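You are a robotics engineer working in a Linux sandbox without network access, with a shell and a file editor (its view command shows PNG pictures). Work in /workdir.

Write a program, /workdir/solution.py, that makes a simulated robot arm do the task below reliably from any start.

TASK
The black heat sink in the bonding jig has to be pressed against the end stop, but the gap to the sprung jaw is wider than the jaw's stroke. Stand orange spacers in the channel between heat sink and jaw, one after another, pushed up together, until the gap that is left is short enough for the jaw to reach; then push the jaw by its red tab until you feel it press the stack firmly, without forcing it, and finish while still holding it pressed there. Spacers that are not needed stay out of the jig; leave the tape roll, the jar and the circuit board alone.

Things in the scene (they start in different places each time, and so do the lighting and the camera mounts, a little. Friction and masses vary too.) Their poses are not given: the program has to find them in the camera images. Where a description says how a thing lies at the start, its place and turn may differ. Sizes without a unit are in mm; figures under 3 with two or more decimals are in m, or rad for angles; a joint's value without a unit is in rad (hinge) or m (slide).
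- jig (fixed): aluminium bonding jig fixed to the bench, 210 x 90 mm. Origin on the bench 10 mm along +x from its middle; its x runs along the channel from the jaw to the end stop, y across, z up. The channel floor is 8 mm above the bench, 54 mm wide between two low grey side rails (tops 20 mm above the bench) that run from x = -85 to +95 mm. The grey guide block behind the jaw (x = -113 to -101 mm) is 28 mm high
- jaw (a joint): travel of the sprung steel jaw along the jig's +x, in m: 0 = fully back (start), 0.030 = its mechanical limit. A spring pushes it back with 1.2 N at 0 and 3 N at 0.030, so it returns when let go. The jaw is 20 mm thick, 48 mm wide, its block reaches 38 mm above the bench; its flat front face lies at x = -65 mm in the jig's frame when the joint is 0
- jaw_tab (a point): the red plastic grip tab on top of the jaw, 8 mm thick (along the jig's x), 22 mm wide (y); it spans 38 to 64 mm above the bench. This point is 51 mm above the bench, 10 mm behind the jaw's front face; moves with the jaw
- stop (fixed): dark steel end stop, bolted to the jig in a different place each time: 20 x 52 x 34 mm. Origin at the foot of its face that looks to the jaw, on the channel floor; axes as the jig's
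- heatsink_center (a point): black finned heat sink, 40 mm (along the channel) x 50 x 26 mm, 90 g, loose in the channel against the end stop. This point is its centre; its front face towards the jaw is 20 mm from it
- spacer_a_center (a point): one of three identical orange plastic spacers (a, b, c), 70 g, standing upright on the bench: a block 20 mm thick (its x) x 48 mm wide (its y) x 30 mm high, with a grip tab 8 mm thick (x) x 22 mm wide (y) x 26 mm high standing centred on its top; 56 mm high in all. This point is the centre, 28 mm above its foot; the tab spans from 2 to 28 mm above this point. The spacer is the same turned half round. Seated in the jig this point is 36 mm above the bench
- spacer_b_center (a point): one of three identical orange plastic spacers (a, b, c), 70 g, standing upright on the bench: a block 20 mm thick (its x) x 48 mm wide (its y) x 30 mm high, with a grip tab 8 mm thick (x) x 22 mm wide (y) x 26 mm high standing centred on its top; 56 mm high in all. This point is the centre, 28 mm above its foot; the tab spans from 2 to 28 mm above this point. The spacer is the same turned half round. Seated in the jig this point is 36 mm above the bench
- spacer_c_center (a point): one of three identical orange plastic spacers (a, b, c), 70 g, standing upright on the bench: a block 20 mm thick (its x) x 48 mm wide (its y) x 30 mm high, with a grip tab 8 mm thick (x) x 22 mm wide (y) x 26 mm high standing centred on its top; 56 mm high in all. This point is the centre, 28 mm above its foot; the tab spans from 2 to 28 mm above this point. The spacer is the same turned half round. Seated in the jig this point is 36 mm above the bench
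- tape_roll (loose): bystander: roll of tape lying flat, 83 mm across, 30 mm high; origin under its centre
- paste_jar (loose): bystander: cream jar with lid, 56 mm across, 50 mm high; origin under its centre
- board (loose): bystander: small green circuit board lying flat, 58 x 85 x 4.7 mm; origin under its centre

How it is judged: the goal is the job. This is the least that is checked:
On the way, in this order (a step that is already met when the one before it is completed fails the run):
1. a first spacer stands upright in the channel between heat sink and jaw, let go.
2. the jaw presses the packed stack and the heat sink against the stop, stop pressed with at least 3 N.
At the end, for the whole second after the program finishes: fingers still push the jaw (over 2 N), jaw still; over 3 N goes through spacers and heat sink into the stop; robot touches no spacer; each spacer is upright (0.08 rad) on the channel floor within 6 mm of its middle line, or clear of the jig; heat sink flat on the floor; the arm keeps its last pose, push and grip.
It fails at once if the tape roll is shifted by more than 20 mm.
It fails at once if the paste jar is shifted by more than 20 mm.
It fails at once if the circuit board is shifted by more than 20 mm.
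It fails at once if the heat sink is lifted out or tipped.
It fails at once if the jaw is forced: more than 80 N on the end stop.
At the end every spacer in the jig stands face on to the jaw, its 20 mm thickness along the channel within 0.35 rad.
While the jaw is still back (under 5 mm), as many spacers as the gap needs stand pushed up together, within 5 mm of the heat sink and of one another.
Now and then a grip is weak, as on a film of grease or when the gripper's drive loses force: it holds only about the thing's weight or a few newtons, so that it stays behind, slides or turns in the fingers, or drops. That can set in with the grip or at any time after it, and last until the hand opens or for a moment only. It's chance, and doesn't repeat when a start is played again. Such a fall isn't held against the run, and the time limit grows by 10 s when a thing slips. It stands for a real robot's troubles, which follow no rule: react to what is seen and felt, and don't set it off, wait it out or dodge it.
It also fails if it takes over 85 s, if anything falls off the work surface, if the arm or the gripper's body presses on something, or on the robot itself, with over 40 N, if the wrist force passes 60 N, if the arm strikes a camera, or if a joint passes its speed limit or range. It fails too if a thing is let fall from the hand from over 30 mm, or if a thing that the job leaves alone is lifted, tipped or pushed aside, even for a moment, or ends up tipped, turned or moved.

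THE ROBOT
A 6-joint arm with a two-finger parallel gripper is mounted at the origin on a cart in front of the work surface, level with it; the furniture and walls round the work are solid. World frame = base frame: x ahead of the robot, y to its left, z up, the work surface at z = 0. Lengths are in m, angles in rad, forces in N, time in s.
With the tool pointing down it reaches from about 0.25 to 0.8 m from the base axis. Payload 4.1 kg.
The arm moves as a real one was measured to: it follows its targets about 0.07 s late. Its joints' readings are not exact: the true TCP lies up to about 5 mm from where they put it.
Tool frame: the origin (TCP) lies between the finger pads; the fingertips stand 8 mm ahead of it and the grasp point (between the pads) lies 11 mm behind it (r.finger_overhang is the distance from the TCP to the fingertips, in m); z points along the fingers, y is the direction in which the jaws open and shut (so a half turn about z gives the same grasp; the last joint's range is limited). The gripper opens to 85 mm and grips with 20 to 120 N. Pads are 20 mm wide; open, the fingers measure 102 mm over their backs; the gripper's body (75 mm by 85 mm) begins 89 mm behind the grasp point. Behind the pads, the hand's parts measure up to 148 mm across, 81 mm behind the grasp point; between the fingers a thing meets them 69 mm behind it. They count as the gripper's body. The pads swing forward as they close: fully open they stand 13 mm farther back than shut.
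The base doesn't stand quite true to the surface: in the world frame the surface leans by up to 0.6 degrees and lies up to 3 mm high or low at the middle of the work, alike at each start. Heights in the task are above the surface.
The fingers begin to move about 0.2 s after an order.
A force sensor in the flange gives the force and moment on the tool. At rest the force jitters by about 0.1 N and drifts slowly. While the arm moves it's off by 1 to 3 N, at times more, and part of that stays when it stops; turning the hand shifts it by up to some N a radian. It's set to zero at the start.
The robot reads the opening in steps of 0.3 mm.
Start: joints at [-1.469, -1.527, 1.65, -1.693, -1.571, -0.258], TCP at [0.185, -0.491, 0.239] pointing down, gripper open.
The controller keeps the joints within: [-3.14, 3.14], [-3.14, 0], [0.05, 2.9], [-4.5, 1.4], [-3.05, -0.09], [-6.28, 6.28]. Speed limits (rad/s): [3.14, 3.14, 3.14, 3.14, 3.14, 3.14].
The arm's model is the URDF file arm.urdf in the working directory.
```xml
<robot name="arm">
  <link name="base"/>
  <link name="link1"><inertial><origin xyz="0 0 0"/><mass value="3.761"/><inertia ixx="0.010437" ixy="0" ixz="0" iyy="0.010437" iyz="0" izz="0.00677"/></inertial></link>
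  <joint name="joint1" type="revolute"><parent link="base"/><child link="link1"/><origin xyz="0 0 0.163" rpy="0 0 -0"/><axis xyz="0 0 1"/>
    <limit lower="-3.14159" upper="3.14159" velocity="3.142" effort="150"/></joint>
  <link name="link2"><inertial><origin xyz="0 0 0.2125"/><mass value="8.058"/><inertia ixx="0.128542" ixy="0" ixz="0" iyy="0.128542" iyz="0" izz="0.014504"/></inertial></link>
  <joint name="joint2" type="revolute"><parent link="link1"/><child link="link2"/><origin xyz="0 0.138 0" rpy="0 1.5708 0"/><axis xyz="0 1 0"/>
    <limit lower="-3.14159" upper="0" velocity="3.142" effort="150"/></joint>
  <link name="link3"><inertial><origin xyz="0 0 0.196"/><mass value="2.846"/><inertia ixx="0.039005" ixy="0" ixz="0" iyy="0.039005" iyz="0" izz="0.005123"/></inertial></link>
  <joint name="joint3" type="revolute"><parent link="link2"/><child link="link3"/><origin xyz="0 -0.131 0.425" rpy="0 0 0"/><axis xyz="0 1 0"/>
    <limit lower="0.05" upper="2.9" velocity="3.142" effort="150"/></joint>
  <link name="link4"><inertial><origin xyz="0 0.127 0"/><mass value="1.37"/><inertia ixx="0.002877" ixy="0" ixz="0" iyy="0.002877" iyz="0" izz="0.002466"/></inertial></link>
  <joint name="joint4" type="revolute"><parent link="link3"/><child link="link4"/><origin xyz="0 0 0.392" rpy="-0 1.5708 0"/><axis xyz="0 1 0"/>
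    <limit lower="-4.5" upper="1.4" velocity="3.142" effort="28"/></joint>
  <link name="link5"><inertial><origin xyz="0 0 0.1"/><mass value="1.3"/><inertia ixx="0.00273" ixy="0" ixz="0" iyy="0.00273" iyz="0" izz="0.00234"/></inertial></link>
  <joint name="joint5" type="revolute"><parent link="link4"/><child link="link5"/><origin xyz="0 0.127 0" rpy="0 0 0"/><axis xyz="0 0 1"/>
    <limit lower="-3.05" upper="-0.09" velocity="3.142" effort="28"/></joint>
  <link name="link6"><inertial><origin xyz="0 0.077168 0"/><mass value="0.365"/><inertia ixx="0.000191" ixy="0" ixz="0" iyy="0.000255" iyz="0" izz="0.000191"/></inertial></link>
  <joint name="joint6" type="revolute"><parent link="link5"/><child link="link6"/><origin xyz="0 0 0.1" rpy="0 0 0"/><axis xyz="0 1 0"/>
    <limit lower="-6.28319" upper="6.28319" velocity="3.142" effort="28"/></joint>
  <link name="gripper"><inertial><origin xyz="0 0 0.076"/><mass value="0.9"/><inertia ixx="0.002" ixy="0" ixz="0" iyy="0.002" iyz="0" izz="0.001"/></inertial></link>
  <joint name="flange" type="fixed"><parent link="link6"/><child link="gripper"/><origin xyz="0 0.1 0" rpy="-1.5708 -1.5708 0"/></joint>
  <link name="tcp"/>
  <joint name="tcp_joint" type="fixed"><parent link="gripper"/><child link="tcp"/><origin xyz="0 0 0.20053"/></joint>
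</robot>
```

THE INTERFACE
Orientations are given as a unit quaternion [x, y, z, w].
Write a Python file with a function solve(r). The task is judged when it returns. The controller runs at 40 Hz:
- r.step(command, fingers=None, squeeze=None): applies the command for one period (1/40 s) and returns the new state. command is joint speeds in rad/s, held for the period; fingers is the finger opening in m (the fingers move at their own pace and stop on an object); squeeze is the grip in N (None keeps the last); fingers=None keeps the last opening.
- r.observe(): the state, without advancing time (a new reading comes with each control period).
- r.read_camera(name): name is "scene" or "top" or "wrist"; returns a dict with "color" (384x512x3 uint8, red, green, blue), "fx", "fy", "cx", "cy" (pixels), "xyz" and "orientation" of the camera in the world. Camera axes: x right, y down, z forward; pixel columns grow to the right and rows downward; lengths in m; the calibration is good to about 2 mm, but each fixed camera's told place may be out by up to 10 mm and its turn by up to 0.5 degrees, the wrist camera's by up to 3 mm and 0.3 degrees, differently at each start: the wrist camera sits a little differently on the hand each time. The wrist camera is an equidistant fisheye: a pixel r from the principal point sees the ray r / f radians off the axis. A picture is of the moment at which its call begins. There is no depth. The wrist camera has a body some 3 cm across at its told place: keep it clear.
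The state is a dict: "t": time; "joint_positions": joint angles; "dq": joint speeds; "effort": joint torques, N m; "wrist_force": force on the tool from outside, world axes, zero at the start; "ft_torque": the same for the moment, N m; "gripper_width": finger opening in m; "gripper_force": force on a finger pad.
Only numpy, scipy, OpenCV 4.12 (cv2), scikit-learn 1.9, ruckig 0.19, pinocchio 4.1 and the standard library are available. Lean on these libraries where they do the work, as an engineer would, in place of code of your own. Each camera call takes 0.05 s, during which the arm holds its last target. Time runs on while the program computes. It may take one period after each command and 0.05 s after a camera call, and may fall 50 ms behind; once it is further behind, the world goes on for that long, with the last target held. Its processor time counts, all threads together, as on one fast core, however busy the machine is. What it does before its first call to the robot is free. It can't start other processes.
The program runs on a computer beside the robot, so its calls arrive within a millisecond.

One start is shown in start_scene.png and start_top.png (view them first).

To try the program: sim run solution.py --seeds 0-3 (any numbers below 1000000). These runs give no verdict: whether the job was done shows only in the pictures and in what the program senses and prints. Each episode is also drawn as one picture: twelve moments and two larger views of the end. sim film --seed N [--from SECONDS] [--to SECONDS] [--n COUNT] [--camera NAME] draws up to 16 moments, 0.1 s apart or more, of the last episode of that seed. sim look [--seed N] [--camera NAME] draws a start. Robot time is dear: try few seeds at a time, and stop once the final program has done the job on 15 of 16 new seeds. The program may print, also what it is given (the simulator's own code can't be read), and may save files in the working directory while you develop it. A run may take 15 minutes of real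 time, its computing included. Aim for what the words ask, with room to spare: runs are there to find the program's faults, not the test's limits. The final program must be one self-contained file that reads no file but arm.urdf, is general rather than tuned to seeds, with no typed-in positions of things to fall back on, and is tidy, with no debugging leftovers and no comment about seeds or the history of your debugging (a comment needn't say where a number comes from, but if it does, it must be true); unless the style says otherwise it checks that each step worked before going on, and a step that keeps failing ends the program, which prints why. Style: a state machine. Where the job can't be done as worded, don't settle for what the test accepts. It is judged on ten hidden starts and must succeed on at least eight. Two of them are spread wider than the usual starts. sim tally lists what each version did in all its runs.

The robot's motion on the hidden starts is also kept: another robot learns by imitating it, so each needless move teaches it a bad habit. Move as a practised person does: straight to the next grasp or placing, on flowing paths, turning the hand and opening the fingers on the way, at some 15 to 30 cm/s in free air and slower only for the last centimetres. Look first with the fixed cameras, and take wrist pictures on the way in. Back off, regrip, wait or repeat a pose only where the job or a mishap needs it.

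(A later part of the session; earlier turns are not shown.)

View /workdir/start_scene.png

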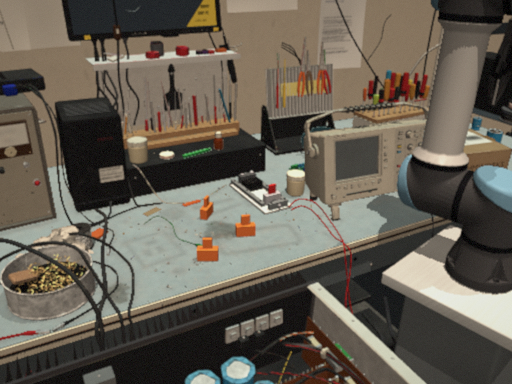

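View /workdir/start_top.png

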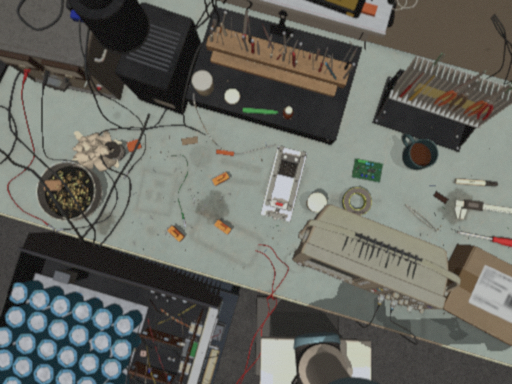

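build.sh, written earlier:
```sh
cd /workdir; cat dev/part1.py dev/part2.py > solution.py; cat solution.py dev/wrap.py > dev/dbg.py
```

```bash
cd /workdir; python - <<'E'
import sys;sys.path.insert(0,'dev');from ed import F
f=F('dev/part1.py')
f.rep("0.005, 0.05, 0.1])           # tool","0.005, 0.05, 0.01])          # tool")
f=F('dev/part2.py')
f.rep("HELD * [2, 1, 6, 1, 6, 1]","HELD * [2, 1, 6, 1, 6, 10]")
f.between('''        arm.wait_for(lambda: arm.width < 3 * MM or arm.state''','''        arm.least_opening = 0.45''','''        tab = self.grasp.width
        arm.wait_for(lambda: arm.width < (tab + 0.5 * MM if arm.gripping else tab / 2), 0.8)
        arm.wait_for(lambda: not arm.strokes, 0.3)
        if not arm.gripping or abs(arm.width - tab) > 4 * MM:
            raise Mishap(f"the fingers closed to {arm.width / MM:.0f} mm, not on the tab")
''')
f.rep("0.45 * self.grasp.width","0.45 * tab")
f.between("    def press","def solve",'''    def press(self):
        """Push the jaw until it presses the stack, and check that the force stays."""
        arm, along, count = self.arm, self.jig.pose.rotation[:, 0], len(self.stack()[0])
        contact = JAW_TAB_BACK + self.jig.gap - count * SPACER_THICKNESS
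        expected = self.jaw_tool(contact, PRESS_HEIGHT).translation
        unloaded, steady = arm.force(3), 0
        arm.move(self.jaw_tool(contact - 5.5 * MM, PRESS_HEIGHT), 0.05)
        arm.finish(0.1)
        for _ in range(round(5 / PERIOD)):
            push = (unloaded - arm.force(2)) @ along
            steady = steady + 1 if abs(PRESS_FORCE - push) < 3 else 0
            if steady * PERIOD > 0.3:
                print(f"Done: {count} spacer(s) in a gap of {self.jig.gap / MM:.1f} mm, "
                      f"jaw pushed with {push:.0f} N.")
                return None
            arm.nudge(along * (CREEP_SPEED if push < 6 else PRESS_GAIN * (PRESS_FORCE - push)))
            if (arm.tool.translation - expected) @ along > 9 * MM:
                raise Mishap("the jaw met no resistance")
        raise Mishap("the push on the jaw did not settle")


''')
f.rep('''            self.goal = self.goal + np.r_[direction * speed * PERIOD, 0, 0, 0]
            self.step()
''','''            self.nudge(direction * speed)
''')
f.rep('''    def feel(self, direction, force, travel, speed):
        """Creep along the direction; True if the force is met within the travel."""''','''    def nudge(self, velocity):
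        self.goal = self.goal + np.r_[velocity * PERIOD, 0, 0, 0]
        self.step()

    def feel(self, direction, travel):
        """Creep along the direction; True if something is touched within the travel."""''')
f.rep("int(travel / speed / PERIOD)","int(travel / CREEP_SPEED / PERIOD)");f.rep("self.nudge(direction * speed)","self.nudge(direction * CREEP_SPEED)");f.rep("@ direction > force:","@ direction > TOUCH_FORCE:")
import re
f.s=re.sub(r"(arm\.feel\(.*?), TOUCH_FORCE, (.*), 0\.01[25]\)",r"\1, \2)",f.s)
f.rep("TOUCH_FORCE, PRESS_FORCE = 3.0, 16.0\n","PRESS_FORCE = 16.0\nPRESS_GAIN = 0.0003             # m/s for each N that the push is short\n")
f.rep("BUMP_FORCE = 10.0","TOUCH_FORCE, BUMP_FORCE = 3.0, 10.0")
f.rep("LOWERING_SPEED = 0.09\n","LOWERING_SPEED = 0.09\nCREEP_SPEED = 0.012\n")
f.rep("arm.move(above, 0.19, HEIGHT)","arm.move(above, 0.17, HEIGHT)")
f.rep("def solve(r):\n","def solve(r):\n    cv2.setNumThreads(1)\n")
f=F('dev/wrap.py');f.rep("_VERB=True","_VERB=False")
E
sh dev/build.sh; sed -n '/^# -* motion/,$p' solution.py; awk 'length>100{print FILENAME": "FNR": "length}' solution.py
```

```bash
cd /workdir; sed -i '/print(/d' dev/cap.py; sim run dev/cap.py --seeds 100-123 | tail -1; cat > dev/t4.py <<'E'
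import sys,pickle,glob;sys.path.insert(0,'dev');sys.path.insert(0,'.')
import numpy as np,solution as S,cv2,viz
ims=[]
for f in sorted(glob.glob('data/cap_*')):
    d=pickle.load(open(f,'rb'));v=S.View(d['top']);j=S.survey_jig(v);sp=S.survey_spacers(v)
    hand=S.to_world(j.pose*S.frame((-.045,0,.05))*S.HAND_DOWN,S.hand_points(.04))
    print(j.pose.translation.round(3)[:2],round(S.yaw_of(j.pose),2),round(j.gap*1e3),len(sp),not S.is_clear(hand,[S.OSCILLOSCOPE],.022),[p.translation[:2].round(2).tolist() for p in sp])
    im=cv2.resize(v.image,None,fx=2,fy=2)
    for pose,c in j.solids()[-3:-1]+S.spacer_solids(sp)[::2]:
        P=S.to_world(pose,[[c[a,0],c[b,1],c[1,2]] for a,b in((0,0),(0,1),(1,1),(1,0))]);cv2.polylines(im,[(v.project(P)*2+.5).astype('i4')],1,(0,255,0))
    ims.append(im[260:520,240:700])
cv2.imwrite('pics/a.png',np.vstack([np.hstack(ims[i:i+4]) for i in range(0,24,4)])[...,::-1])
E
python dev/t4.py
```

View /workdir/pics/a.png

```text
# -------------------------------------------------------------------- motion

FREE_SPEED = 0.27
NEAR_SPEED = 0.12
LOWERING_SPEED = 0.09
CREEP_SPEED = 0.012
ACCELERATION, JERK = 1.2, 10.0
TURN_RADIUS = 0.17      # a turn of the hand is timed like an arc of this radius
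LEAST_YAW = -2.3        # the hand's yaw runs through one turn from here
TOUCH_FORCE, BUMP_FORCE = 3.0, 10.0
HAND_DOWN = pin.SE3(np.diag([1.0, -1.0, -1.0]), np.zeros(3))
ALL_AXES, HEIGHT = np.ones(6), np.eye(6)[2]
LEVEL = ALL_AXES - HEIGHT


class Mishap(Exception):
    """A step did not go as planned."""


class Bump(Mishap):
    """The hand met something unexpectedly."""


def coordinates(tool):
    """x, y, z, yaw, pitch and roll of a tool pose; the angles are zero when it points down."""
    roll, pitch, yaw = pin.rpy.matrixToRpy((tool * HAND_DOWN).rotation)
    return np.r_[tool.translation, (yaw - LEAST_YAW) % (2 * np.pi) + LEAST_YAW, pitch, roll]


def tool_pose(values):
    return frame(values[:3], *values[3:]) * HAND_DOWN


class Stroke:
    """A jerk-limited straight change of the hand's coordinates. Strokes that overlap add up."""

    def __init__(self, change, speed):
        self.change, self.time = change, 0.0
        self.length = max(np.linalg.norm(change[:3]), np.linalg.norm(change[3:]) * TURN_RADIUS, 1e-6)
        limits, self.profile = ruckig.InputParameter(1), ruckig.Trajectory(1)
        limits.current_position, limits.target_position = [0.0], [self.length]
        limits.max_velocity, limits.max_acceleration, limits.max_jerk = [speed], [ACCELERATION], [JERK]
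        ruckig.Ruckig(1).calculate(limits, self.profile)

    @property
    def time_left(self):
        return self.profile.duration - self.time

    @property
    def rest(self):
        return self.change * (1 - self.profile.at_time(self.time)[0][0] / self.length)


class Arm:
    """Moves the hand by overlapping strokes, and watches the wrist force and the grip."""

    def __init__(self, model):
        self.model, self.data, self.tcp = model, model.createData(), model.getFrameId("tcp")
        self.strokes, self.forces = [], deque(maxlen=12)
        self.opening, self.squeeze = None, None
        self.least_opening = 0.0        # below this, what was held is gone
        self.last_grip = None           # where the pads last felt something

    def connect(self, robot):
        self.robot, self.state = robot, robot.observe()
        self.joints = np.array(self.state["joint_positions"])
        self.goal = coordinates(self.tool)

    def forward(self, joints):
        pin.framesForwardKinematics(self.model, self.data, joints)
        return self.data.oMf[self.tcp].copy()

    @property
    def tool(self):
        return self.forward(np.array(self.state["joint_positions"]))

    @property
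    def width(self):
        return self.state["gripper_width"]

    @property
    def gripping(self):
        return self.state["gripper_force"] > 0.3

    @property
    def target(self):
        return self.goal - sum(stroke.rest for stroke in self.strokes)

    def force(self, readings=1):
        return np.mean(list(self.forces)[-readings:], axis=0)

    def move(self, tool, speed, axes=ALL_AXES):
        """Start a stroke that takes the chosen coordinates to those of the tool pose."""
        return self.shift((coordinates(tool) - self.goal) * axes, speed)

    def shift(self, change, speed):
        self.goal = self.goal + change
        self.strokes.append(Stroke(change, speed))
        return self.strokes[-1]

    def inverse(self, wanted, iterations):
        """Joint angles for a tool pose, by damped Newton steps from the present target."""
        joints = self.joints
        for _ in range(iterations):
            reached = self.forward(joints)
            error = np.r_[wanted.translation - reached.translation,
                          pin.log3(wanted.rotation @ reached.rotation.T)]
            jacobian = pin.computeFrameJacobian(self.model, self.data, joints, self.tcp,
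                                                pin.LOCAL_WORLD_ALIGNED)
            change = np.linalg.solve(jacobian.T @ jacobian + 1e-5 * np.eye(6), jacobian.T @ error)
            joints = joints + change / max(1.0, np.abs(change).max() / 0.4)
            if np.abs(change).max() < 1e-4:
                break
        return joints

    def can_reach(self, tool):
        """Whether the arm gets there with its elbow and wrist well bent."""
        joints = self.inverse(tool, 30)
        return (np.linalg.norm(pin.log6(self.forward(joints).actInv(tool)).vector) < 1e-3
                and 0.4 < joints[2] < 2.7 and -2.7 < joints[4] < -0.45)

    def step(self, pace=1.0):
        for stroke in self.strokes:
            stroke.time += PERIOD * pace
        self.strokes = [stroke for stroke in self.strokes if stroke.time_left > 0]
        wanted = tool_pose(self.target)
        joints = self.inverse(wanted, 2)
        joints = np.clip(joints, self.model.lowerPositionLimit + 0.02,
                         self.model.upperPositionLimit - 0.02)
        speeds = (joints - self.joints) / PERIOD
        speeds /= max(1.0, np.max(np.abs(speeds) / (0.8 * self.model.velocityLimit)))
        self.joints = self.joints + speeds * PERIOD
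        self.state = self.robot.step(speeds, fingers=self.opening, squeeze=self.squeeze)
        self.forces.append(np.array(self.state["wrist_force"]))
        if self.gripping:
            self.last_grip = wanted.translation

    def run(self, until):
        """Go on until the condition holds; stop and raise on a bump or a lost grip."""
        while not until():
            self.step()
            if np.linalg.norm(self.force(2) - np.median(self.forces, axis=0)) > BUMP_FORCE:
                self.stop_here()
                raise Bump("the hand bumped into something")
            if self.width < self.least_opening:
                self.brake()
                raise Mishap("the spacer slipped out of the fingers")

    def finish(self, lead=0.0):
        """Go on until the strokes have no more than this time left."""
        self.run(lambda: all(stroke.time_left <= lead for stroke in self.strokes))

    def brake(self):
        for pace in np.linspace(1, 0, 8)[1:-1]:
            self.step(pace)
        self.goal, self.strokes = self.target, []

    def stop_here(self):
        """Drop the strokes and the lead that the target has over the arm."""
        self.goal, self.strokes = coordinates(self.tool), []
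        self.forces.clear()
        self.step()

    def nudge(self, velocity):
        self.goal = self.goal + np.r_[velocity * PERIOD, 0, 0, 0]
        self.step()

    def feel(self, direction, travel):
        """Creep along the direction; True if something is touched within the travel."""
        unloaded = self.force(3)
        for _ in range(int(travel / CREEP_SPEED / PERIOD) + 3):
            self.nudge(direction * CREEP_SPEED)
            if (unloaded - self.force()) @ direction > TOUCH_FORCE:
                self.stop_here()
                return True
            if self.width < self.least_opening:
                raise Mishap("the spacer slipped out of the fingers")
        return False

    def wait_for(self, condition, timeout):
        for _ in range(round(timeout / PERIOD)):
            if condition():
                break
            self.step()
        return condition()

    def look(self):
        self.state = self.robot.observe()
        return View(self.robot.read_camera("wrist"), True, hand_solids(self.tool, self.width))


# ------------------------------------------------------------------ planning

OPENING = 40 * MM
PAD_WIDTH = 20 * MM
FINGERTIP = 7 * MM      # ahead of the TCP, at the openings used
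WRIST_CAMERA = np.array([75, 21, -180]) * MM
STEEPEST_HAND = 0.85
TAB_WIDTH, TAB_THICKNESS = 22 * MM, 8 * MM

# grip: the spacer's pose in the tool's frame; slant: the angle between the fingers and the tab.
Grasp = namedtuple("Grasp", "grip width slant")


def hand_points(opening):
    """Points on the fingers, their links, the gripper's body and the camera, in the tool's frame."""
    half, tip = opening / MM / 2, FINGERTIP / MM
    parts = [((-10, 0, 10), (half, half + 8), np.arange(tip, -56, -8)),
             ((-18, 18), (half, 45), (-60, -75)), ((-18, 18), (58, 72), (-92,)),
             ((-38, 0, 38), (0, 22, 43), (-100, -150)), ((60, 90), (6, 36), (-165,))]
    points = np.array([p for part in parts for p in itertools.product(*part)], float) * MM
    return np.r_[points, points * [1, -1, 1]]


def is_clear(points, solids, margin):
    """Whether all the points keep the margin from all the solids."""
    for pose, corners in solids:
        local = to_local(pose, points)
        if np.all((local > corners[0] - margin) & (local < corners[1] + margin), axis=1).any():
            return False
    return True


def grasps(pose, heading):
    """The ways to hold a spacer's tab: square on and deep first, with the hand turned least."""
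    turns = sorted((0, np.pi), key=lambda turn: -np.cos(yaw_of(pose) + turn - heading))
    for slant, across, depth, turn, side in itertools.product(
            np.radians([0, 22, 45, 67, 90]), (False, True), (10, 5, 0), turns, (1, -1)):
        tool = (frame(SPACER_TAB, turn + across * np.pi / 2, side * slant) * HAND_DOWN
                * frame((0, 0, depth * MM - FINGERTIP)))
        yield Grasp(tool.inverse(), TAB_THICKNESS if across else TAB_WIDTH, slant)


def backed_off(tool, distance):
    return tool * frame((0, 0, -distance))


def lowest_point(pose):
    return to_world(pose, SPACER_EDGES[0])[:, 2].min()


def upright(pose, height):
    return frame((*pose.translation[:2], height), yaw_of(pose))


# ------------------------------------------------------------- state machine

SQUEEZE = 30.0
CROSSING_HEIGHT = 0.31          # of the TCP, to pass over the instruments on the bench
HOP_HEIGHT = 108 * MM           # of the TCP above the bench, with an empty hand
CARRY_HEIGHT = 74 * MM          # of a carried spacer's foot: above the tabs in the jig
REACH_MARGIN = 1.0 * MM         # of the jaw's stroke, kept for pressing
APPROACH = 35 * MM              # the straight way in along the fingers
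FINGER_LEAD = 0.25              # the fingers are ordered shut this long before the hand arrives
PACKED_GAP = 3 * MM
STANDOFF, HOVER = 3.5 * MM, 3.5 * MM        # from the stack and the floor, where feeling begins
PRESS_FORCE = 16.0
PRESS_GAIN = 0.0003             # m/s for each N that the push is short
PRESS_HEIGHT = 47 * MM          # of the fingertips above the bench
JAW_CLEARANCE = 8 * MM
MOST_MISHAPS = 8


class Job:
    """Each state is a method that does one step, checks it and returns the next state."""

    def __init__(self, robot):
        self.robot = robot
        self.arm = Arm(pin.buildModelFromUrdf("arm.urdf"))
        self.jig, self.stops, self.spacers, self.homes = None, [], [], []
        self.index, self.grasp, self.last_seen = None, None, None
        self.crowded, self.mishaps = False, 0

    def run(self):
        self.arm.connect(self.robot)
        state = self.survey
        while state:
            try:
                state = state()
            except Mishap as mishap:
                print(f"{self.arm.state['t']:.1f} s, {state.__name__}: {mishap}")
                self.mishaps += 1
                if state not in (self.survey, self.enter):
                    state = self.recover
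            if self.mishaps > MOST_MISHAPS:
                print("Giving up: the steps keep failing.")
                return

    # What is known of the scene.

    @property
    def bench(self):
        return self.jig.pose.translation[2]

    @property
    def others(self):
        return [pose for i, pose in enumerate(self.spacers) if i != self.index]

    @property
    def obstacles(self):
        return self.jig.solids() + spacer_solids(self.others) + [OSCILLOSCOPE]

    @property
    def needed(self):
        return max(1, int(np.ceil((self.jig.gap - JAW_STROKE + REACH_MARGIN) / SPACER_THICKNESS)))

    def on_jig(self, pose):
        outline = to_world(pose, SPACER_EDGES[0]) * [1, 1, 0] + (self.bench + FLOOR / 2) * UP
        return not is_clear(outline, [(self.jig.pose, JIG_PLATE)], 2 * MM)

    def in_channel(self, pose):
        local = self.jig.pose.actInv(pose)
        x, y, z = local.translation
        return (JAW_FACE < x < self.jig.sink_face and abs(y) < 5 * MM and abs(z - FLOOR) < 5 * MM
                and tilt_of(local) < 0.08 and abs(fold(yaw_of(local))) < 0.4)

    def stack(self, skip=None):
        """The spacers that stand packed against the heat sink, and the x of their free face."""
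        packed, face = [], self.jig.sink_face
        places = {i: self.jig.pose.actInv(pose) for i, pose in enumerate(self.spacers)
                  if i != skip and self.in_channel(pose)}
        for i in sorted(places, key=lambda i: -places[i].translation[0]):
            x = places[i].translation[0]
            if face - x - SPACER_THICKNESS / 2 > PACKED_GAP or abs(fold(yaw_of(places[i]))) > 0.1:
                break
            packed.append(i)
            face = min(x - SPACER_THICKNESS / 2, face - SPACER_THICKNESS)
        return packed, face

    def slot_tool(self, height):
        """The tool pose that holds the spacer just short of the stack, its foot this high."""
        x = self.stack(skip=self.index)[1] - SPACER_THICKNESS / 2 - STANDOFF
        tools = [self.jig.pose * frame((x, 0, height), turn) * self.grasp.grip.inverse()
                 for turn in (0, np.pi)]
        return max(tools, key=lambda tool: tool.rotation[:2, 0].sum())     # camera ahead or to the left

    def update_jig(self, view, reach=8 * MM, move_all=False):
        """Refit the jig and its stop; the spacers on it (or all of them) move with it."""
        pose = fit_jig(view, self.jig, self.spacers, reach)
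        if pose is None:
            return False
        change = pose * self.jig.pose.inverse()
        if move_all:
            change = frame(pose.translation - self.jig.pose.translation)
            self.homes = [change * home for home in self.homes]
        self.spacers = [change * spacer if move_all or self.on_jig(spacer) else spacer
                        for spacer in self.spacers]
        self.jig.pose = pose
        stop = find_stop(view, self.jig, self.spacers)
        if stop is not None:
            self.stops.append(stop)
            self.jig.stop = np.median(self.stops)
        return True

    def refit(self, views, pose, freedom, reaches=(10, 5, 3)):
        return fit_spacer(views, pose, freedom, self.others, self.jig.solids(), reaches)

    def hand_fits(self, tool, opening, solids):
        """Whether the hand can be at this pose and just above it, clear of bench and solids."""
        if tilt_of(tool * HAND_DOWN) > STEEPEST_HAND or np.cos(yaw_of(tool) - LEAST_YAW) > 0.95:
            return False
        points = to_world(tool, hand_points(opening))
        return (points[:, 2].min() > self.bench + 2 * MM and is_clear(points, solids, 1 * MM)
< truncated lines 364-448 >
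...spacers[self.index])
            if self.grasp is not None:
                return self.reach
        self.index = None
        self.last_seen = np.mean([pose.translation for pose in [self.jig.pose, *self.homes]], axis=0)
        raise Mishap("no spacer is in sight that the fingers can get at")

    def grasp_tool(self):
        return self.spacers[self.index] * self.grasp.grip.inverse()

    def above_grasp(self):
        tool = backed_off(self.grasp_tool(), APPROACH)
        return frame(max(self.bench + HOP_HEIGHT - tool.translation[2], 0) * UP) * tool

    def sight_spacer(self):
        """Correct the chosen spacer's pose, and the hand's way to it, by a wrist picture."""
        view, pose = self.arm.look(), self.spacers[self.index]
        fit = self.refit([view], pose, freedom_of(pose))
        if fit.share < 0.9:
            wider = self.refit([view], pose, freedom_of(pose), (24, 12, 6, 3))
            fit = max(fit, wider, key=lambda f: f.share)
        if fit.share < GOOD_FIT:
            self.arm.brake()
            raise Mishap("the spacer is not where it was expected")
        self.spacers[self.index] = self.at_rest(fit.pose)

    def reach(self):
        """Come down on the tab of a standing spacer, looking on the way in."""
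        arm, pose = self.arm, self.spacers[self.index]
        self.last_seen = pose.translation
        if tilt_of(pose) > 0.05 or self.grasp.slant > 0:
            return self.reach_fallen
        arm.opening = self.grasp.width + (14 if self.on_jig(pose) else 18) * MM
        self.fly(self.above_grasp())
        arm.move(self.grasp_tool(), NEAR_SPEED)
        arm.run(lambda: arm.target[2] < self.above_grasp().translation[2] - 3 * MM)
        self.sight_spacer()
        arm.move(self.grasp_tool(), NEAR_SPEED)
        arm.finish(FINGER_LEAD)
        return self.close

    def reach_fallen(self):
        """Come in along the fingers on a spacer that leans or lies, feeling for what is under it."""
        arm = self.arm
        arm.opening = self.grasp.width + 14 * MM
        self.fly(self.above_grasp())
        arm.move(backed_off(self.grasp_tool(), APPROACH), NEAR_SPEED)
        arm.finish(0.05)
        self.sight_spacer()
        tool = self.grasp_tool()
        arm.move(backed_off(tool, APPROACH), NEAR_SPEED)
        arm.finish(0.15)
        arm.move(backed_off(tool, 5 * MM), 0.06)
        arm.finish()
        low = to_world(tool, hand_points(arm.opening))[:, 2].min() < self.bench + 5 * MM
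        if arm.feel(tool.rotation[:, 2], (9 if low else 4) * MM):
            arm.shift(2 * MM * HEIGHT, NEAR_SPEED)
        return self.close

    def close(self):
        """Close on the tab, and check that the fingers stop at its width."""
        arm = self.arm
        arm.opening, arm.squeeze = 0.0, SQUEEZE
        tab = self.grasp.width
        arm.wait_for(lambda: arm.width < (tab + 0.5 * MM if arm.gripping else tab / 2), 0.8)
        arm.wait_for(lambda: not arm.strokes, 0.3)
        if not arm.gripping or abs(arm.width - tab) > 4 * MM:
            raise Mishap(f"the fingers closed to {arm.width / MM:.0f} mm, not on the tab")
        arm.least_opening = 0.45 * tab
        arm.forces.clear()
        wanted = len(self.stack(skip=self.index)[0]) < self.needed
        return self.carry if wanted and self.grasp.slant == 0 else self.set_aside

    def carry(self):
        """Bring the spacer over its slot, and measure it and the jig in one picture."""
        arm = self.arm
        if not self.in_channel(self.spacers[self.index]):
            above = self.slot_tool(CARRY_HEIGHT)
            self.fly(above)
            arm.move(self.slot_tool(FLOOR + HOVER), LOWERING_SPEED)
            arm.run(lambda: arm.target[2] < above.translation[2] - 3 * MM)
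        view = arm.look()
        self.spacers[self.index] = held = arm.tool * self.grasp.grip
        fit = self.refit([view], held, in_own_axes(HELD, self.grasp.grip))
        if fit.share < GOOD_FIT:
            fit = self.refit([view], fit.pose, in_own_axes(HELD * [2, 1, 6, 1, 6, 10], self.grasp.grip))
        if fit.share < GOOD_FIT or tilt_of(fit.pose) > 0.3:
            arm.brake()
            raise Mishap("the spacer has turned in the fingers")
        if not (self.update_jig(view) or self.update_jig(view, 30 * MM)) or not self.stops:
            arm.brake()
            raise Mishap("the jig does not show in the wrist picture")
        held = fit.pose
        if tilt_of(held) < 0.05:
            held = frame(to_world(held, SPACER_MIDDLE), yaw_of(held)) * frame(-SPACER_MIDDLE)
        self.grasp = self.grasp._replace(grip=arm.tool.actInv(held))
        return self.lower

    def lower(self):
        """Lower the spacer into the channel, a little short of the stack and of the floor."""
        arm, tool = self.arm, self.slot_tool(FLOOR + HOVER)
        if arm.move(tool, NEAR_SPEED, LEVEL).length > 12 * MM:
            arm.brake()
            arm.move(tool, NEAR_SPEED, LEVEL)
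            arm.finish(0.1)
        arm.move(tool, LOWERING_SPEED)
        try:
            arm.finish(0.1)
        except Bump:
            if (arm.tool * self.grasp.grip).translation[2] > self.bench + FLOOR + 8 * MM:
                raise
            arm.shift(2 * MM * HEIGHT, NEAR_SPEED)      # the floor came early
            arm.wait_for(lambda: not arm.strokes, 0.5)
        return self.seat

    def seat(self):
        """Push the spacer up to the stack, then set it on the floor, both by feel."""
        arm, along = self.arm, self.jig.pose.rotation[:, 0]
        if arm.feel(along, STANDOFF + 3 * MM):
            arm.shift(np.r_[-0.3 * MM * along, 0, 0, 0], NEAR_SPEED)
        if not arm.feel(-UP, HOVER + 4 * MM):
            print("No floor was felt under the spacer.")
        return self.release

    def let_go(self):
        arm = self.arm
        room = 16 * MM if self.grasp.width == TAB_WIDTH else 5 * MM     # between two tabs
        arm.opening, arm.least_opening = self.grasp.width + room, 0.0
        self.spacers[self.index] = arm.tool * self.grasp.grip
        self.last_seen = self.spacers[self.index].translation
        if not arm.wait_for(lambda: arm.width > self.grasp.width + 3 * MM, 1.0):
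            raise Mishap("the fingers did not open")
        arm.forces.clear()

    def release(self):
        """Let go, and check in a picture on the way out that the spacer stands packed."""
        arm, placed = self.arm, self.index
        self.let_go()
        self.spacers[placed] = upright(self.spacers[placed], self.bench + FLOOR)
        above = self.above_grasp() if self.choose() == self.reach else self.above_jaw()
        if self.crowded:
            arm.move(above, FREE_SPEED, HEIGHT)     # setting off would hide it behind the fingers
        else:
            self.depart(above)
        arm.run(lambda: arm.target[2] > self.bench + HOP_HEIGHT - 9 * MM)
        view, self.index = arm.look(), placed
        self.update_jig(view)
        fit = self.refit([view], self.spacers[placed], SEATED)
        self.spacers[placed] = upright(fit.pose, self.bench + FLOOR)
        if fit.share < GOOD_FIT or placed not in self.stack()[0]:
            arm.brake()
            raise Mishap("the spacer does not stand upright against the stack")
        return self.choose

    def set_aside(self):
        """Put the held spacer on a free spot of the bench: upright if the hand's angle allows."""
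        arm, grip = self.arm, self.grasp.grip
        spot = self.free_spot()
        if spot is None:
            print("Giving up: no room to put the spacer down.")
            return None
        height = max(arm.goal[2] + self.bench + CARRY_HEIGHT - lowest_point(arm.tool * grip),
                     spot.translation[2] + CARRY_HEIGHT)
        self.fly(frame((height - spot.translation[2]) * UP) * spot, 0.1)
        try:
            arm.move(frame(7 * MM * UP) * spot, 0.09)
            arm.finish()
            arm.feel(-UP, 14 * MM)
        except Bump:
            print("The spacer met the bench early.")
        self.let_go()
        self.mishaps += 1
        return self.recover

    def free_spot(self):
        """A tool pose that puts the held spacer down near where the spacers first stood.

        It is stood upright if the grip allows, else laid so that the next grasp can stand it up.
        """
        to_tool, here, solids = self.grasp.grip.inverse(), self.arm.tool, self.obstacles
        offsets = np.array(list(itertools.product((0, -35, 35), (0, -35, 35), (0,)))) * MM
        places = sorted((home.translation + offset for home in self.homes for offset in offsets),
                        key=lambda place: np.linalg.norm(place - here.translation))
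        rests = [frame(pitch=pitch, roll=roll) for pitch, roll in
                 np.array([(0, 0), (1, 0), (-1, 0), (0, 1), (0, -1)]) * np.pi / 2]
        for rest, turn, place in itertools.product(rests, (0, 0.8, -0.8, 1.6, -1.6, 2.4, -2.4), places):
            if tilt_of(rest * to_tool * HAND_DOWN) > STEEPEST_HAND:
                continue
            pose = frame((*place[:2], self.bench - lowest_point(rest)),
                         yaw_of(here) - yaw_of(rest * to_tool) + turn) * rest
            if (is_clear(to_world(pose, SPACER_EDGES[0]), solids, 15 * MM)
                    and self.hand_fits(pose * to_tool, OPENING, solids)):
                regrasp = self.plan_grasp(pose)
                if regrasp is not None and regrasp.slant < STEEPEST_HAND:
                    return pose * to_tool
        return None

    def recover(self):
        """Let go, back off, and find out from two pictures how all the spacers are now."""
        arm = self.arm
        if arm.least_opening:
            if arm.width > arm.least_opening:
                return self.set_aside
            self.last_seen, arm.least_opening = arm.last_grip, 0.0
        if arm.gripping:
            arm.opening = arm.width + 7 * MM
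            arm.wait_for(lambda: not arm.gripping, 0.6)
        arm.shift(np.r_[-arm.tool.rotation[:, 2] * 20 * MM, 0, 0, 0], NEAR_SPEED)
        heading = np.clip(arm.goal[3], -1.6, 1.6)
        height = self.bench + (0.15 if len(self.spacers) == 3 else 0.24)
        lookout = frame((*self.last_seen[:2], height), heading) * frame((-30 * MM, 0, 0)) * HAND_DOWN
        self.depart(lookout)
        arm.opening = OPENING
        self.fly(lookout, 0.0)
        wrist, scene = arm.look(), View(self.robot.read_camera("scene"))
        self.update_jig(wrist, 12 * MM)
        align_on_tab(scene, self.jig)
        self.relocate([wrist, scene])
        return self.choose

    def relocate(self, views):
        """Keep the spacers that still fit their poses, and search for those that don't."""
        kept, suspect = [], self.index
        for self.index, pose in enumerate(self.spacers):
            pose = self.at_rest(pose)
            fit = self.refit(views if self.index == suspect else views[:1], pose, freedom_of(pose))
            if self.index != suspect and not views[0].sees(pose.translation[None]).all():
                kept.append(pose)
            elif fit.share >= GOOD_FIT:
                kept.append(self.at_rest(fit.pose))
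        for _ in range(3 - len(kept)):
            fit = search_spacer(views, self.last_seen, kept, self.jig)
            if fit.share < 0.6:
                break
            kept.append(self.at_rest(fit.pose))
        self.spacers, self.index = kept, None

    def at_rest(self, pose):
        """The pose put flat on the bench or the channel's floor, if it is nearly so."""
        vertical = pose.rotation[2]
        axis = np.abs(vertical).argmax()
        turn = pin.Quaternion.FromTwoVectors(pose.rotation[:, axis] * np.sign(vertical[axis]), UP)
        middle = to_world(pose, SPACER_MIDDLE)
        flat = pin.SE3(turn.matrix() @ pose.rotation, middle) * frame(-SPACER_MIDDLE)
        on_jig = self.on_jig(pose)
        drop = lowest_point(flat) - self.bench - (FLOOR if on_jig else 0.0)
        most_tilt, most_drop = (0.1, 5 * MM) if on_jig else (0.2, 10 * MM)
        if np.arccos(min(abs(vertical[axis]), 1)) > most_tilt or abs(drop) > most_drop:
            return pose
        return frame(-drop * UP) * flat

    def jaw_tool(self, x, height):
        """The tool pose with the shut fingers' side at this x of the jig, their tips this high.

        The hand leans away from the oscilloscope if it would not pass upright.
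        """
        def tool(x, height, lean):
            return backed_off(self.jig.pose * frame((x - PAD_WIDTH / 2, 0, height), roll=-lean) * HAND_DOWN,
                              self.robot.finger_overhang)

        for lean in (0.0, 0.15, 0.3, 0.45):
            hand = to_world(tool(JAW_TAB_BACK - JAW_CLEARANCE, PRESS_HEIGHT, lean), hand_points(0.0))
            if is_clear(hand, [OSCILLOSCOPE], 10 * MM):
                break
        return tool(x, height, lean)

    def above_jaw(self):
        return self.jaw_tool(JAW_TAB_BACK - JAW_CLEARANCE, HOP_HEIGHT - FINGERTIP)

    def reach_jaw(self):
        """Shut the fingers on the way, and come down behind the jaw's tab."""
        arm = self.arm
        self.last_seen = to_world(self.jig.pose, (self.stack()[1], 0, 0))
        arm.opening = 0.0
        self.fly(self.above_jaw(), 0.3)
        arm.move(self.jaw_tool(JAW_TAB_BACK - JAW_CLEARANCE, PRESS_HEIGHT), 0.15)
        arm.finish(0.1)
        if not arm.wait_for(lambda: arm.width < 3 * MM, 0.5):
            raise Mishap("the fingers did not shut")
        return self.press

    def press(self):
        """Push the jaw until it presses the stack, and check that the force stays."""
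        arm, along, count = self.arm, self.jig.pose.rotation[:, 0], len(self.stack()[0])
        contact = JAW_TAB_BACK + self.jig.gap - count * SPACER_THICKNESS
        expected = self.jaw_tool(contact, PRESS_HEIGHT).translation
        unloaded, steady = arm.force(3), 0
        arm.move(self.jaw_tool(contact - 5.5 * MM, PRESS_HEIGHT), 0.05)
        arm.finish(0.1)
        for _ in range(round(5 / PERIOD)):
            push = (unloaded - arm.force(2)) @ along
            steady = steady + 1 if abs(PRESS_FORCE - push) < 3 else 0
            if steady * PERIOD > 0.3:
                print(f"Done: {count} spacer(s) in a gap of {self.jig.gap / MM:.1f} mm, "
                      f"jaw pushed with {push:.0f} N.")
                return None
            arm.nudge(along * (CREEP_SPEED if push < 6 else PRESS_GAIN * (PRESS_FORCE - push)))
            if (arm.tool.translation - expected) @ along > 9 * MM:
                raise Mishap("the jaw met no resistance")
        raise Mishap("the push on the jaw did not settle")


def solve(r):
    cv2.setNumThreads(1)
    Job(r).run()
solution.py: 303: 102
solution.py: 433: 103
solution.py: 436: 102
solution.py: 496: 101
solution.py: 499: 103
solution.py: 663: 101
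solution.py: 792: 104
solution.py: 890: 102
solution.py: 909: 101
solution.py: 947: 101
solution.py: 990: 104
solution.py: 1090: 104
solution.py: 1115: 101
solution.py: 1162: 108
solution.py: 1166: 101
```

```text
24 run
[0.592 0.142] -0.18 42 3 False [[0.54, 0.32], [0.58, 0.28], [0.43, 0.37]]
[0.604 0.173] 0.18 76 3 False [[0.56, 0.31], [0.36, 0.35], [0.48, 0.25]]
[0.532 0.203] 0.18 66 3 False [[0.53, 0.31], [0.58, 0.38], [0.48, 0.43]]
[0.553 0.132] 0.06 44 3 True [[0.53, 0.36], [0.44, 0.47], [0.5, 0.46]]
[0.622 0.155] 0.18 56 3 False [[0.56, 0.42], [0.41, 0.3], [0.49, 0.27]]
[0.549 0.098] -0.02 82 3 True [[0.64, 0.26], [0.4, 0.31], [0.38, 0.37]]
[0.597 0.228] -0.02 50 3 False [[0.53, 0.5], [0.57, 0.41], [0.41, 0.3]]
[0.532 0.122] 0.14 56 3 True [[0.44, 0.45], [0.49, 0.32], [0.43, 0.33]]
[0.589 0.105] -0.06 42 3 True [[0.47, 0.26], [0.61, 0.27], [0.6, 0.39]]
[0.591 0.213] 0.02 48 3 False [[0.41, 0.45], [0.5, 0.4], [0.45, 0.34]]
[0.521 0.136] -0.02 42 3 True [[0.52, 0.31], [0.61, 0.31], [0.35, 0.34]]
[0.614 0.129] 0.18 36 3 True [[0.49, 0.39], [0.49, 0.26], [0.61, 0.36]]
[0.575 0.23 ] -0.22 34 3 False [[0.53, 0.35], [0.54, 0.42], [0.42, 0.35]]
[0.503 0.176] 0.06 54 3 True [[0.48, 0.45], [0.53, 0.38], [0.44, 0.3]]
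[0.565 0.139] 0.1 64 3 True [[0.54, 0.4], [0.42, 0.26], [0.49, 0.31]]
[0.537 0.163] -0.06 68 3 False [[0.41, 0.3], [0.47, 0.45], [0.55, 0.37]]
[0.599 0.218] 0.22 58 3 False [[0.56, 0.4], [0.46, 0.38], [0.46, 0.29]]
[0.549 0.142] -0.1 56 3 True [[0.52, 0.35], [0.62, 0.27], [0.51, 0.49]]
[0.543 0.165] 0.02 50 3 False [[0.5, 0.27], [0.55, 0.39], [0.63, 0.31]]
[0.565 0.124] -0.1 58 3 True [[0.44, 0.4], [0.53, 0.45], [0.45, 0.28]]
[0.479 0.146] -0.02 76 3 True [[0.43, 0.39], [0.41, 0.31], [0.58, 0.33]]
[0.463 0.136] -0.02 64 3 True [[0.64, 0.24], [0.51, 0.27], [0.46, 0.42]]
[0.593 0.204] -0.1 74 3 False [[0.54, 0.43], [0.4, 0.46], [0.43, 0.27]]
[0.648 0.185] -0.14 40 3 False [[0.48, 0.27], [0.43, 0.35], [0.59, 0.41]]
```

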